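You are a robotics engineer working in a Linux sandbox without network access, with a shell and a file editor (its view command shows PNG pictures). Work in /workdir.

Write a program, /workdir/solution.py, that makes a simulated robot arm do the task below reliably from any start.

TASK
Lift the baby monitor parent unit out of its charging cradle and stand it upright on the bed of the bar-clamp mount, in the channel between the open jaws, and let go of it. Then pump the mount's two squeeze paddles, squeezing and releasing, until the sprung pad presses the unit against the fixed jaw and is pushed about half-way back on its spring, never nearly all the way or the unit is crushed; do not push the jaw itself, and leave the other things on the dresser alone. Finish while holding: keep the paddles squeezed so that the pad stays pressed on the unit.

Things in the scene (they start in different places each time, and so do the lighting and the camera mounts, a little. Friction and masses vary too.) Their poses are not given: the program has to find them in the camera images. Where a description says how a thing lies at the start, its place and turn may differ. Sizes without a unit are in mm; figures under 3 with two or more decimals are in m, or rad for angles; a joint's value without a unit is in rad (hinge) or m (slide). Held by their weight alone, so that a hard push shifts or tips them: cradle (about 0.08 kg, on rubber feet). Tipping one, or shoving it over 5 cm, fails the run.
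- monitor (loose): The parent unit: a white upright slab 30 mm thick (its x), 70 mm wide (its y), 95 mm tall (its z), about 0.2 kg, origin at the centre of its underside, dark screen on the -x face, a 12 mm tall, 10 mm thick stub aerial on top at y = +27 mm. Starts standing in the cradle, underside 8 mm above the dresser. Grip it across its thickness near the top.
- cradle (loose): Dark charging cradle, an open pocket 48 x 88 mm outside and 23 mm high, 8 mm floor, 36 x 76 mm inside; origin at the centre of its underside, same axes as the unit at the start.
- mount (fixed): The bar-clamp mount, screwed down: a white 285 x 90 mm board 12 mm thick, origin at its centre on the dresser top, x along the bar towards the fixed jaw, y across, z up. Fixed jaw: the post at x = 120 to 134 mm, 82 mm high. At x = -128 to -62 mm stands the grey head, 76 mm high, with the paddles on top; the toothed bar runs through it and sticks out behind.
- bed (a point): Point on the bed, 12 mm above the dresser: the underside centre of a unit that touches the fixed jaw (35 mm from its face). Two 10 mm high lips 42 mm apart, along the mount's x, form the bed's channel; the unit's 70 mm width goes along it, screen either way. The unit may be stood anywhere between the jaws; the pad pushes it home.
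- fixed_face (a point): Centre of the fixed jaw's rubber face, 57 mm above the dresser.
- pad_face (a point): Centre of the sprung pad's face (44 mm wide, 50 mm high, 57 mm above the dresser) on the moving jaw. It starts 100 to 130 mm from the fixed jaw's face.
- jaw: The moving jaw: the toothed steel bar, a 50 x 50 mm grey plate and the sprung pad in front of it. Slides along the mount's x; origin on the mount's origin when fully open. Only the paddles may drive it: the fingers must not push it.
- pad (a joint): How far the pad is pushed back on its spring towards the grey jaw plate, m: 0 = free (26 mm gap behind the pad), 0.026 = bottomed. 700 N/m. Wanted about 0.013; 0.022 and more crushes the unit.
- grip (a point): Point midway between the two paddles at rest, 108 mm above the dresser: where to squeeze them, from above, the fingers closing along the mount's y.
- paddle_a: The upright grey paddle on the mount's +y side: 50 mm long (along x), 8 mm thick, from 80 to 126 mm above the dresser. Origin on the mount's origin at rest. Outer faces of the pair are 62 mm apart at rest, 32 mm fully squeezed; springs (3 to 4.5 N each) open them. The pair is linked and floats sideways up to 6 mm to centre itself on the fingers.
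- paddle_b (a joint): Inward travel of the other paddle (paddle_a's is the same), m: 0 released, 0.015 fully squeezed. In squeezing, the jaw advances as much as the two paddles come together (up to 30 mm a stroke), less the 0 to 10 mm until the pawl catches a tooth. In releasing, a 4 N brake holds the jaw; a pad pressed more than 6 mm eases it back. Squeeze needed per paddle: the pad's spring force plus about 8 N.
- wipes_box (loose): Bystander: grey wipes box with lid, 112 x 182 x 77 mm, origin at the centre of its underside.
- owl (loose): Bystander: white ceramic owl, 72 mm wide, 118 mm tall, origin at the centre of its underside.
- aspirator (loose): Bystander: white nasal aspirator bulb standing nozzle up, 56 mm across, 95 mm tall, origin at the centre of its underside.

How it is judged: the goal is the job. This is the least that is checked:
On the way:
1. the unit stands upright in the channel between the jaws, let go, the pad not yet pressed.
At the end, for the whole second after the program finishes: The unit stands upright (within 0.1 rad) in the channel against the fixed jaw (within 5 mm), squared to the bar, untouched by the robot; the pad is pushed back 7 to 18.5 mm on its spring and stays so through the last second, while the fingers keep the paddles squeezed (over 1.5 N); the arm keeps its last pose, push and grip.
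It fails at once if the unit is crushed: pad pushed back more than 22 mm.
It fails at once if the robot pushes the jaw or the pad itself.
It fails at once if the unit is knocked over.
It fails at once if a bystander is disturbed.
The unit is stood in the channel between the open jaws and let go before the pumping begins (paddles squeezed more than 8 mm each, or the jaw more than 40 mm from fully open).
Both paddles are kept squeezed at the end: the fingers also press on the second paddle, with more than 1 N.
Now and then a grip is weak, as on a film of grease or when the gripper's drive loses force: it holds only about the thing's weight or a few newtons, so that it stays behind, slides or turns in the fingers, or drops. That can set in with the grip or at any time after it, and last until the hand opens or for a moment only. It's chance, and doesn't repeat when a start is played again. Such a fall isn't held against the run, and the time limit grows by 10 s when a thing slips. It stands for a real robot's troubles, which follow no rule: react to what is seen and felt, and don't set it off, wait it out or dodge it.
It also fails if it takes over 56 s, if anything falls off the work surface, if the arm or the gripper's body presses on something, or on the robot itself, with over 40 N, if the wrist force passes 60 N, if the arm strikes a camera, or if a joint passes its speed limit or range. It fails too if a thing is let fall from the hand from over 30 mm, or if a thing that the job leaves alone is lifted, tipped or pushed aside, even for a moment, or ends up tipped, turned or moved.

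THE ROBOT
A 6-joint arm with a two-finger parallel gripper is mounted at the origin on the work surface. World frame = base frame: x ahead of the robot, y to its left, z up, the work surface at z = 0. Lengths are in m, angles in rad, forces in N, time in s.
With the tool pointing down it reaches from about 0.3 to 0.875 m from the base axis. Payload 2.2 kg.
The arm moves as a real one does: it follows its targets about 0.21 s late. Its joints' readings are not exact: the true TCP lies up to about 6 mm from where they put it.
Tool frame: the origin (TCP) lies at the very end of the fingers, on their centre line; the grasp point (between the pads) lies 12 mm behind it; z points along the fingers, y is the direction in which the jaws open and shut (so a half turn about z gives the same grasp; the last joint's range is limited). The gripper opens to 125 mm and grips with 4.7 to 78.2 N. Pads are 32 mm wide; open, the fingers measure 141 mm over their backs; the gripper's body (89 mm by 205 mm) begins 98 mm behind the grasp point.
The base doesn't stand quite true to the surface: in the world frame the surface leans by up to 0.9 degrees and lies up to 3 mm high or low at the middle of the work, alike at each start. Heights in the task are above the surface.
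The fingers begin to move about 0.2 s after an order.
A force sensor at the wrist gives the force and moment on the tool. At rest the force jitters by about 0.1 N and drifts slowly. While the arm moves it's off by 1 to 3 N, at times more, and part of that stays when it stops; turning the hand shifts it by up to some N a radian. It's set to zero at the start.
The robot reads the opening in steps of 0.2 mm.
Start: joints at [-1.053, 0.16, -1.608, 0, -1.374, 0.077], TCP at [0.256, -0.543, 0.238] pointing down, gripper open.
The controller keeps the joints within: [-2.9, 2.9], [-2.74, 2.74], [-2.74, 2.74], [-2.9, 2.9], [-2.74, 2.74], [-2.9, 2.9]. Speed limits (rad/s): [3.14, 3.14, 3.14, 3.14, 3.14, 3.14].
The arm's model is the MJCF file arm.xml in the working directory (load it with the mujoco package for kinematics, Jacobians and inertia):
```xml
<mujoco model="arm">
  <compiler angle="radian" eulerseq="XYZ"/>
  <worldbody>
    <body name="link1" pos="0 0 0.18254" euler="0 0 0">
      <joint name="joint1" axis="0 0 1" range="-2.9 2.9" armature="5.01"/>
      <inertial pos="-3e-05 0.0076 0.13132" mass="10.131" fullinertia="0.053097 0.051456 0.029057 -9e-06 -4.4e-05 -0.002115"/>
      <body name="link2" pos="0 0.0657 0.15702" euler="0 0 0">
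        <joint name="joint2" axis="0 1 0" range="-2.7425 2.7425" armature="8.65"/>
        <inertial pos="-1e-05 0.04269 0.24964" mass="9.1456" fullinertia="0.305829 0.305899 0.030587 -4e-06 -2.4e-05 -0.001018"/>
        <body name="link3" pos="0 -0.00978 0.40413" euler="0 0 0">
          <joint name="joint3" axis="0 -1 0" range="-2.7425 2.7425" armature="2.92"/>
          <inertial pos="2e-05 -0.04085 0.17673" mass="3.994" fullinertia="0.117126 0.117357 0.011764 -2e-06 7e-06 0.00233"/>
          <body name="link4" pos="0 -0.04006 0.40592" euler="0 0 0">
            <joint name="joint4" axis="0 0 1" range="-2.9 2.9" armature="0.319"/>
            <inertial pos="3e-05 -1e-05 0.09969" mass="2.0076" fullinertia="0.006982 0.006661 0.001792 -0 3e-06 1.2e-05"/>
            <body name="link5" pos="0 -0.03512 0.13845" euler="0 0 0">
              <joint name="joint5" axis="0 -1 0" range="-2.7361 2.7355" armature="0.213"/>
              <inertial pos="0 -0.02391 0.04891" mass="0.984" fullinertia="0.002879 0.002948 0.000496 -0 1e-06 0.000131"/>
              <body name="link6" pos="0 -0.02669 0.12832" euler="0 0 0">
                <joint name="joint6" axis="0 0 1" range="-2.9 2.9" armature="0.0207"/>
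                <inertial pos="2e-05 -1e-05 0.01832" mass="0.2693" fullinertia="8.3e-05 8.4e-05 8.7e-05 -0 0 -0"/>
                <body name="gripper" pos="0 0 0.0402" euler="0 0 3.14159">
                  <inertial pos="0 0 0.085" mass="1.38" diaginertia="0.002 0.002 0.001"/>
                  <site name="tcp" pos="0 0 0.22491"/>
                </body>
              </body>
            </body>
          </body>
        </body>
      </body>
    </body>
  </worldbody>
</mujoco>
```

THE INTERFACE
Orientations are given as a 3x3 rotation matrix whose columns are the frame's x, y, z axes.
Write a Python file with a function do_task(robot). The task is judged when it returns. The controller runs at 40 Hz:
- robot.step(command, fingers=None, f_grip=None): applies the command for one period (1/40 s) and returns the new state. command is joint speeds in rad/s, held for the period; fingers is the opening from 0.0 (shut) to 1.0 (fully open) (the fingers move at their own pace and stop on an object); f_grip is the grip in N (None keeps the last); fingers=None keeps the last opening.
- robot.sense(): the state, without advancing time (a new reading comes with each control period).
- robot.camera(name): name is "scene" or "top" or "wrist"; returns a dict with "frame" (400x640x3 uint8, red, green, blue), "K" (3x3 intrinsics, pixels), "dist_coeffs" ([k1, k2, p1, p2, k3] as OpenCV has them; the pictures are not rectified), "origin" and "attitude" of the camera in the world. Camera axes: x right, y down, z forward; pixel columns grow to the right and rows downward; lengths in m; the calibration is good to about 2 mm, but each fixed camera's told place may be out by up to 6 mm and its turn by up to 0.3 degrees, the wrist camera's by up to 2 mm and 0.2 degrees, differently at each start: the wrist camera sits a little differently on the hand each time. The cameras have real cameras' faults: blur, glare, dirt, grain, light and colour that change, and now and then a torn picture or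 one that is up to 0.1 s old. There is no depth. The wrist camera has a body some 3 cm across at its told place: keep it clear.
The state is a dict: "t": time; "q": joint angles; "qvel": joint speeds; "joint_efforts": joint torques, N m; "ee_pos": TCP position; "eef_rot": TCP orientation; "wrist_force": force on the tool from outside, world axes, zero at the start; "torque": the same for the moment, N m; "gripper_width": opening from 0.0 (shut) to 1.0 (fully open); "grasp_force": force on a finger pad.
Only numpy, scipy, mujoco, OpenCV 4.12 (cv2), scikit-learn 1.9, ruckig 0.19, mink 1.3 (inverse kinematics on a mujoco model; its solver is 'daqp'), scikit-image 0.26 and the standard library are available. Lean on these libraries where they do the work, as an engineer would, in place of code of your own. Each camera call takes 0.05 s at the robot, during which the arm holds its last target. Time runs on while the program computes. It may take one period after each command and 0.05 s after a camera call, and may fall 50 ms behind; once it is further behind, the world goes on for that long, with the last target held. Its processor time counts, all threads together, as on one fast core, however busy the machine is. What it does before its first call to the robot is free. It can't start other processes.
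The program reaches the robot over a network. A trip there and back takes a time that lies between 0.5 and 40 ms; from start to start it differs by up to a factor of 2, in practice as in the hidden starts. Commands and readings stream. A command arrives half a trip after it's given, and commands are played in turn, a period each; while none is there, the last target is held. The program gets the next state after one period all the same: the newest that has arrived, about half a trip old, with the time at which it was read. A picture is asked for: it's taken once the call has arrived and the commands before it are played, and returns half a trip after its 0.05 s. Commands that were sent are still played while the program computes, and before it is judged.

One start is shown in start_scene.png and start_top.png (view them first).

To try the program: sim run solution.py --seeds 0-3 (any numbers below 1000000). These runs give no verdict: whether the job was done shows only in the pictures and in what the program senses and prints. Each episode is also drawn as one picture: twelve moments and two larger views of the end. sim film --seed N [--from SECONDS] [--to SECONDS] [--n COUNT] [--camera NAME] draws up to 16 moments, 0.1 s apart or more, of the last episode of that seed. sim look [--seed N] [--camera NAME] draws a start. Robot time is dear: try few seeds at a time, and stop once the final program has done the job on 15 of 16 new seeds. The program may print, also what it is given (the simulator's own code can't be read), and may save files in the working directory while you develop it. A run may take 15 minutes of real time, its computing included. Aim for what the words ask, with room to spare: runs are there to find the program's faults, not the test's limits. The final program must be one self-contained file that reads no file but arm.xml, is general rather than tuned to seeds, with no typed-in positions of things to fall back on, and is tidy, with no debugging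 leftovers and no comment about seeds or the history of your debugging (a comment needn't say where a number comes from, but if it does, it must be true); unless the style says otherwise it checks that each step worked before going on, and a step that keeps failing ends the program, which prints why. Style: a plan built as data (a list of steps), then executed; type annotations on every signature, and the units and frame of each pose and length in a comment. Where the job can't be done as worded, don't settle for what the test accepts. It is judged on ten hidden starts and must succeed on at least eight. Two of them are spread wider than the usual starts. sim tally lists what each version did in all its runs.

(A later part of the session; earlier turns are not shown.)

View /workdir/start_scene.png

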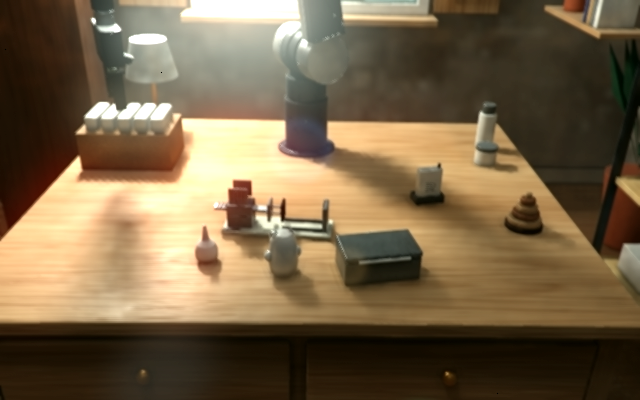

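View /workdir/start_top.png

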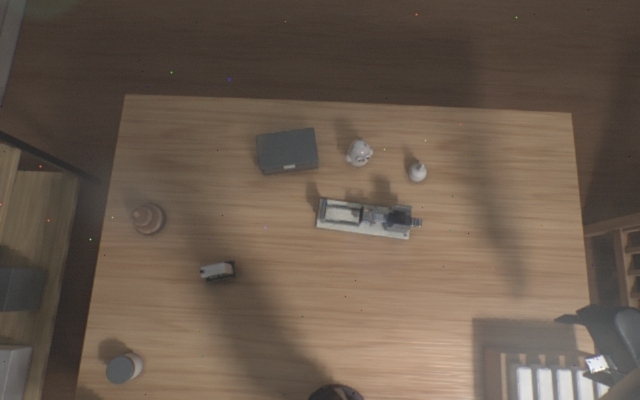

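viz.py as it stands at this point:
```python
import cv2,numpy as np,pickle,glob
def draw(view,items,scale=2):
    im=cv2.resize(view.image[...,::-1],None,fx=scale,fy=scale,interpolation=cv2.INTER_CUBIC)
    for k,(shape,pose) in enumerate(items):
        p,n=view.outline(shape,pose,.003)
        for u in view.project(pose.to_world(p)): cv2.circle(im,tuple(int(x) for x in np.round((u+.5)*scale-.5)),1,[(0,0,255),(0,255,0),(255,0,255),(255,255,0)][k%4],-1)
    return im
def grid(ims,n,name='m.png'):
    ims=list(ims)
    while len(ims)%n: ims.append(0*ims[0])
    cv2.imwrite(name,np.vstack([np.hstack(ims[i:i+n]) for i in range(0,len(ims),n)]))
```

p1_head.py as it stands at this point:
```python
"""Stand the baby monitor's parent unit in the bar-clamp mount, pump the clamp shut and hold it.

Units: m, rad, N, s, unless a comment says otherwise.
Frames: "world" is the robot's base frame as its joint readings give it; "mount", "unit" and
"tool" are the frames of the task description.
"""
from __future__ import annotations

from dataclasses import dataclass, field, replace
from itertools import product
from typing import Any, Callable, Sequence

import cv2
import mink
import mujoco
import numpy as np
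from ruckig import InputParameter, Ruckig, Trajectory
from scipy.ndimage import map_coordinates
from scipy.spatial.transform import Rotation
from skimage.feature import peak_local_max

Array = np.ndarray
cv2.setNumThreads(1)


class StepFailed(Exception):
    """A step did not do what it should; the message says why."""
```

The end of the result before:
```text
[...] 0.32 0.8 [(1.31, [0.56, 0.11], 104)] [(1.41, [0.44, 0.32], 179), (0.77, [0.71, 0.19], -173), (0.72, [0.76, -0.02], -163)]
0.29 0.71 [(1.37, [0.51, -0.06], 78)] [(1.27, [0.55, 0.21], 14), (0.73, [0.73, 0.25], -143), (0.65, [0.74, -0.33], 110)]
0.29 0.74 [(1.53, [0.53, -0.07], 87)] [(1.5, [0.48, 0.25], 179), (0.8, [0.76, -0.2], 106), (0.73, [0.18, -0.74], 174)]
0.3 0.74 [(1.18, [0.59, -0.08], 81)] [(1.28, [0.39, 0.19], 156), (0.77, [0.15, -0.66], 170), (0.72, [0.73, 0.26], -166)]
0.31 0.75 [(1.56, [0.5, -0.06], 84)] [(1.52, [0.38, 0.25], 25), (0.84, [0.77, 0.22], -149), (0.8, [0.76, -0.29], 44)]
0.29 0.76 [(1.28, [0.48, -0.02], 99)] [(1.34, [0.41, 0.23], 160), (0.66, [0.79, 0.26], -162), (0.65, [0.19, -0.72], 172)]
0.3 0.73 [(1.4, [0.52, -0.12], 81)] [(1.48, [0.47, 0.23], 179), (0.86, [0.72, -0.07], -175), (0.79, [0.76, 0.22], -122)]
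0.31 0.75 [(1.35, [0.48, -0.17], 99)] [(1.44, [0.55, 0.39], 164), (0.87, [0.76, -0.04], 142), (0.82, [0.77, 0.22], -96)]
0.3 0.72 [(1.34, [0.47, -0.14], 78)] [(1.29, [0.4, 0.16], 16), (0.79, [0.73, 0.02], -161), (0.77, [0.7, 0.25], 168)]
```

```bash
cd /workdir; cat > p4_arm.py <<'E'
# ---------------------------------------------------------------- arm

PERIOD = 1 / 40        # s
FULL_OPENING = 0.125   # m
YAW_RANGE = 2.7        # rad: how far the hand may be turned from the arm's own heading


class Arm:
    """Straight-line moves of the hand.

    A hand pose is (x, y, z, yaw, tilt): the TCP in the world frame (m), the heading of the tool's
    x, which is the camera's side (rad), and how far the fingers point that way from down (rad).
    """

    def __init__(self, robot: Any) -> None:
        self.ik = mink.Configuration(mujoco.MjModel.from_xml_path("arm.xml"))
        self.task = mink.FrameTask("tcp", "site", position_cost=1.0, orientation_cost=1.0)
        self.robot = robot
        self.state = robot.sense()
        self.ik.update(np.array(self.state["q"]))
        self.target = np.array([*self.tool.origin, self.tool.yaw, 0.0])   # hand pose last commanded
        self.fingers, self.grip = FULL_OPENING, 20.0                      # m and N, as commanded

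    @property
    def tool(self) -> Pose:
        return Pose(np.array(self.state["ee_pos"]), np.array(self.state["eef_rot"]))

    @property
    def opening(self) -> float:
        """Between the fingers, m."""
        return self.state["gripper_width"] * FULL_OPENING

    @property
    def force(self) -> Array:
        """On the tool, N, world axes."""
        return np.array(self.state["wrist_force"])

    def command(self, pose: Array) -> None:
        """Send one period's command towards a hand pose close to the last."""
        axes = Rotation.from_euler("ZYX", [pose[3], -pose[4], np.pi]).as_matrix()
        self.task.set_target(mink.SE3.from_rotation_and_translation(mink.SO3.from_matrix(axes), pose[:3]))
        before = self.ik.q
        for _ in range(2):
            self.ik.integrate_inplace(mink.solve_ik(self.ik, [self.task], PERIOD, "daqp", 1e-4), PERIOD)
        self.target = np.array(pose)
        self.state = self.robot.step((self.ik.q - before) / PERIOD, self.fingers / FULL_OPENING, self.grip)

    def wait(self, duration: float) -> None:
        for _ in range(round(duration / PERIOD)):
            self.command(self.target)

    def settle(self) -> None:
        """Wait until the arm has caught up with its target."""
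        self.wait(0.25)
        for _ in range(20):
            if np.abs(self.state["qvel"]).max() < 0.008:
                return
            self.wait(PERIOD)

    def move(self, pose: Sequence[float], speed: float = 0.5,
             stop: Callable[[], bool] | None = None) -> bool:
        """Go to a hand pose at up to speed (m/s); False if stop() ended the move early."""
        motion = InputParameter(5)
        motion.synchronization = Synchronization.Phase
        motion.current_position, motion.target_position = list(self.target), list(pose)
        motion.max_velocity = [speed] * 3 + [1.6, 1.0]
        motion.max_acceleration = [1.2] * 3 + [4.0, 3.0]
        motion.max_jerk = [8.0] * 3 + [25.0, 20.0]
        path = Trajectory(5)
        Ruckig(5).calculate(motion, path)
        for t in np.arange(PERIOD, path.duration + PERIOD, PERIOD):
            self.command(np.array(path.at_time(min(t, path.duration))[0]))
            if stop is not None and stop():
                self.halt()
                return False
        return True

    def halt(self) -> None:
        """Take the target, which runs ahead, back to where the hand is."""
        back = np.array([*self.tool.origin, *self.target[3:]]) - self.target
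        count = max(2, int(np.linalg.norm(back) / 0.006))
        for _ in range(count):
            self.command(self.target + back / count)

    def guard(self, limit: float) -> Callable[[], bool]:
        """A stop condition: the wrist force has changed by more than limit (N) from now."""
        rest = self.force
        return lambda: bool(np.linalg.norm(self.force - rest) > limit)

    def set_fingers(self, opening: float, grip: float, pace: float = 1.0) -> None:
        """Run the fingers to an opening (m) at up to pace (m/s) with a grip (N), until they rest."""
        self.grip = grip
        count = int(abs(opening - self.fingers) / (pace * PERIOD)) + 1
        for self.fingers in np.linspace(self.fingers, opening, count + 1)[1:]:
            self.wait(PERIOD)
        self.wait(0.3)
        for _ in range(15):
            before = self.opening
            self.wait(0.1)
            if abs(self.opening - before) < 3e-4:
                return

    def look(self, camera: str = "wrist", count: int = 3) -> View:
        shots = [self.robot.camera(camera) for _ in range(count)]
        self.state = self.robot.sense()
        return View(shots, (self.tool, self.opening) if camera == "wrist" else None)


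def hand_pose(frame: Pose, point: Sequence[float], heading: float = 0.0, tilt: float = 0.0) -> Array:
    """The hand pose with the TCP at a point (m) of a frame, at a heading (rad) from its x axis."""
    x, y, z = frame.to_world(point)
    bearing = np.arctan2(y, x)
    return np.array([x, y, z, bearing + wrapped(frame.yaw + heading - bearing), tilt])


def wrapped(angle: float) -> float:
    return (angle + np.pi) % (2 * np.pi) - np.pi


E
sed -i 's/from ruckig import InputParameter, Ruckig, Trajectory/from ruckig import InputParameter, Ruckig, Synchronization, Trajectory/' p1_head.py
cat > p5_job.py <<'E'
def do_task(robot):
    arm=Arm(robot)
    vs=[arm.look('top'),arm.look('scene')]; g=GreyMap(vs[0])
    m=candidates(vs,MOUNT,g.patches((.3,.095),2,g.in_reach),0,(-.05,0,.05,np.pi-.05,np.pi,np.pi+.05))[0][1]
    U=np.vstack([UNIT,CRADLE])
    u=candidates(vs,U,g.patches((.048,.085),8,g.in_reach&~g.on(m,(.18,.07))),.008,np.radians(np.arange(0,180,12)))[0][1]
    def say(*a): print(round(arm.state['t'],2),*a)
    def P(p): return np.round(p.origin*1000,1),np.round(Rotation.from_matrix(p.axes).as_euler('ZYX',degrees=True),2)
    arm.move(arm.target+[0,0,.03,0,0])
    arm.move(hand_pose(m,(-.02,0,.21))); arm.settle()
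    q,m=measure(arm.look(),MOUNT,m,.021,.1); say(q,P(m))
    arm.move(hand_pose(m,(.05,0,.15))); arm.settle()
    q,m=measure(arm.look(),MOUNT,m,.003,.0); say(q,P(m))
    if np.cos(u.yaw+np.pi/2-m.yaw)<0: u=Pose.upright(u.origin,u.yaw+np.pi)
    arm.fingers=.07
    arm.move(hand_pose(u,(0,-.03,.16),np.pi/2)); arm.settle()
    q,u=measure(arm.look(),U,u,.021,.14); say(q,P(u))
    u=Pose.upright(u.origin,u.yaw)
    arm.move(hand_pose(u,(0,0,.115),np.pi/2)); arm.settle()
    q,u2=measure(arm.look(),U,u,.003,0); say(q,P(u2))
    arm.move(hand_pose(u,(0,0,.055),np.pi/2),.15,arm.guard(8)); arm.settle()
    arm.look()
    arm.set_fingers(.036,25); arm.set_fingers(0,25,.1); say('grip',arm.opening,arm.state['grasp_force'],arm.force)
    arm.look()
    arm.move(arm.target+[0,0,.028,0,0],.1); arm.settle(); say('lifted',arm.force); arm.look()
    z=.055+.036
    arm.move(hand_pose(m,(.21,.1,z)),.25)
    arm.move(hand_pose(m,(.072,.085,z)),.25); arm.settle(); say('gate',arm.force); arm.look()
    arm.move(hand_pose(m,(.072,0,z)),.15,arm.guard(8)); arm.settle(); arm.look()
    arm.move(hand_pose(m,(.072,0,.055+.021)),.05,arm.guard(5))
    say(arm.move(hand_pose(m,(.072,0,.055)),.012,arm.guard(4)),m.to_local(arm.tool.origin)); arm.settle(); say(arm.force,m.to_local(arm.tool.origin))
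    arm.set_fingers(.06,25,.1); arm.look()
    arm.move(hand_pose(m,(.05,0,.15))); arm.settle(); arm.look()
    arm.fingers=.085
    arm.move(hand_pose(m,(-.092,0,.15),0,.32))
    arm.move(hand_pose(m,(-.092,0,.099),0,.32),.12,arm.guard(8)); arm.settle(); arm.look()
    for k in range(5):
        arm.set_fingers(.064,16)
        arm.look(count=1)
        arm.set_fingers(.02,16,.04); say('sq',arm.opening,arm.state['grasp_force'],arm.force); arm.look()
    arm.set_fingers(.02,18); arm.wait(.5); say('sq',arm.opening,arm.state['grasp_force'],arm.force); arm.look()
E
cat > rec.py <<'E'


# ---- development recorder
import pickle as _pk, time as _tm
class _Rec:
    def __init__(s,r): s.r=r; s.steps=[]; s.shots=[]; s.last=None
    def sense(s): s.last=s.r.sense(); return s.last
    def step(s,c,fingers=None,f_grip=None):
        s.last=s.r.step(c,fingers,f_grip); s.steps.append((np.array(c),fingers,f_grip,s.last)); return s.last
    def camera(s,n):
        c=s.r.camera(n); s.shots.append((n,c,s.last,len(s.steps))); return c
_inner=do_task
def do_task(robot):
    r=_Rec(robot)
    try: _inner(r)
    finally:
        name='data/run_%d.pkl'%int(_tm.time()*1000); print(name)
        _pk.dump((r.steps,r.shots),open(name,'wb'))
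E
cat > build.sh <<'E'
cat p1_head.py p2_vision.py p3_find.py p4_arm.py p5_job.py > solution.py; cat solution.py rec.py > dev.py
E
sh build.sh; sim run dev.py --seeds 0
```

```text
seed 0: ran (42.13 s, 1.67 s of it while the program computed)
  peaks (forces smoothed over 0.04 s; joint_speed as a share of its limit): {'wrist_N': 13.4, 'joint_speed': 0.41}
  printed:
    4.32 0.7258297258297258 (array([540.7,   2.2,  -2.4]), array([76.4 , -0.12,  0.57]))
    5.91 0.8 (array([541.4,   3.6,  -8.5]), array([76.16, -0.77,  0.73]))
    7.88 0.9877300613496932 (array([566.9, 300.4,  -2.3]), array([ 9.43,  0.54, -0.12]))
    9.21 0.9183673469387755 (array([567.8, 300.9,   1. ]), array([ 9.51,  0.4 , -0.07]))
    11.98 grip 0.029989403390914906 24.874599957838655 [-0.19291285 -0.75569996  0.51644006]
    13.02 lifted [-0.242519   -1.13701632 -2.94776607]
    15.37 gate [-0.53874757 -0.71016535 -2.88477395]
    18.8 False [ 0.07115485 -0.00100009  0.06389977]
    19.05 [-1.89193223 -0.57851543  5.0286566 ] [ 0.07120197 -0.00101875  0.0638761 ]
    25.98 sq 0.03136296385156749 15.834109783172607 [-0.77656907 -1.06827547  0.27752101]
    28.42 sq 0.03136296385156749 15.773274600505829 [-1.36417373 -1.75910779  0.16165495]
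    32.26 sq 0.04143574056301983 16.852895662304945 [  2.30007872 -14.00750295  -8.62779861]
    36.11 sq 0.041206813819577734 20.064234137535095 [ -3.99492148 -13.09866849  -4.16049905]
    39.15 sq 0.03983325335892514 13.053064048290253 [-1.55566064 -0.7738955  -0.86816858]
    40.48 sq 0.037086132437619955 17.754932641983032 [0.09861523 0.60702693 4.85710271]
    data/run_1799213911479.pkl
seed 0 drawn, picture: /workdir/pics/film_15_0.png
1 run
```

View /workdir/pics/film_15_0.png

```bash
cd /workdir; python -c "import matplotlib; print(matplotlib.__version__)"; cat > show.py <<'E'
import sys,pickle,glob,numpy as np,cv2
from viz import grid
def load(k=-1):
    f=k if isinstance(k,str) else sorted(glob.glob('data/run_*'))[k]
    return pickle.load(open(f,'rb'))
def groups(shots):
    g=[]
    for s in shots:
        if g and g[-1][0][3]==s[3] and g[-1][0][0]==s[0]: g[-1].append(s)
        else: g.append([s])
    return g
def plot(steps,t0=0,t1=99,name='m2.png'):
    S=[s for s in steps if t0<=s[3]['t']<=t1]; t=np.array([s[3]['t'] for s in S])
    rows=[[[s[3]['gripper_width']*125 for s in S],[s[1]*125 for s in S]],[[s[3]['grasp_force'] for s in S],[s[2] for s in S]],np.array([s[3]['wrist_force'] for s in S]).T,[[s[3]['ee_pos'][2]*1000 for s in S]]]
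    W,H=1800,280; out=[]
    for r in rows:
        r=np.array(r,float); lo,hi=r.min(),r.max()+1e-6; im=np.full((H,W,3),255,'u1')
        X=lambda t_:(t_-t[0])/(t[-1]-t[0])*(W-60)+55; Y=lambda v:H-15-(v-lo)/(hi-lo)*(H-30)
        for v in np.linspace(lo,hi,8): cv2.line(im,(50,int(Y(v))),(W,int(Y(v))),(220,220,220)); cv2.putText(im,'%.1f'%v,(0,int(Y(v))),0,.45,(0,0,0))
        for x in range(int(t[0])+1,int(t[-1])+1): cv2.line(im,(int(X(x)),0),(int(X(x)),H),(220,220,220)); cv2.putText(im,str(x),(int(X(x)),H-2),0,.45,(0,0,0))
        for y,c in zip(r,[(0,0,255),(0,150,0),(255,0,0)]): cv2.polylines(im,[np.c_[X(t),Y(y)].astype('i4')],False,c,1,cv2.LINE_AA)
        out.append(im)
    cv2.imwrite(name,np.vstack(out))
if __name__=='__main__':
    a=sys.argv[1] if len(sys.argv)>1 else '-1'
    steps,shots=load(a if 'run' in a else int(a))
    ims=[]
    for g in groups(shots):
        if g[0][0]=='wrist':
            im=g[-1][1]['frame'][:340,120:520,::-1].copy(); cv2.putText(im,'%.1f'%g[0][2]['t'],(5,20),0,.7,(0,0,255),2); ims.append(im)
    grid(ims[:30],5); plot(steps,*[float(x) for x in sys.argv[2:]])
E
python show.py -1 9
```

View /workdir/m.png

View /workdir/m2.png

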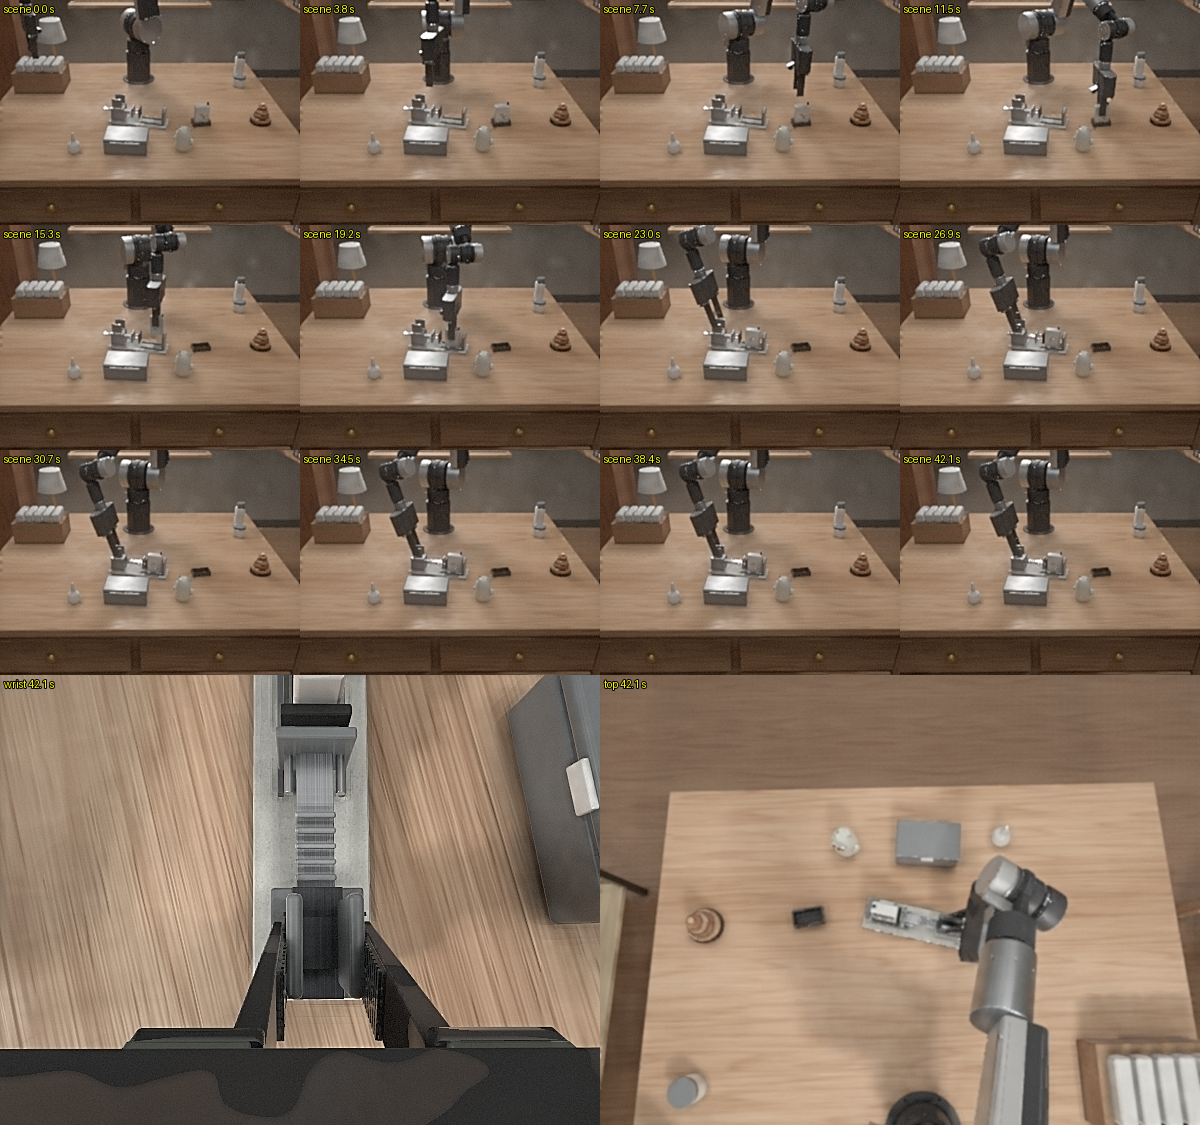

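```text
Traceback (most recent call last):
  File "<string>", line 1, in <module>
    import matplotlib; print(matplotlib.__version__)
    ^^^^^^^^^^^^^^^^^
ModuleNotFoundError: No module named 'matplotlib'
```

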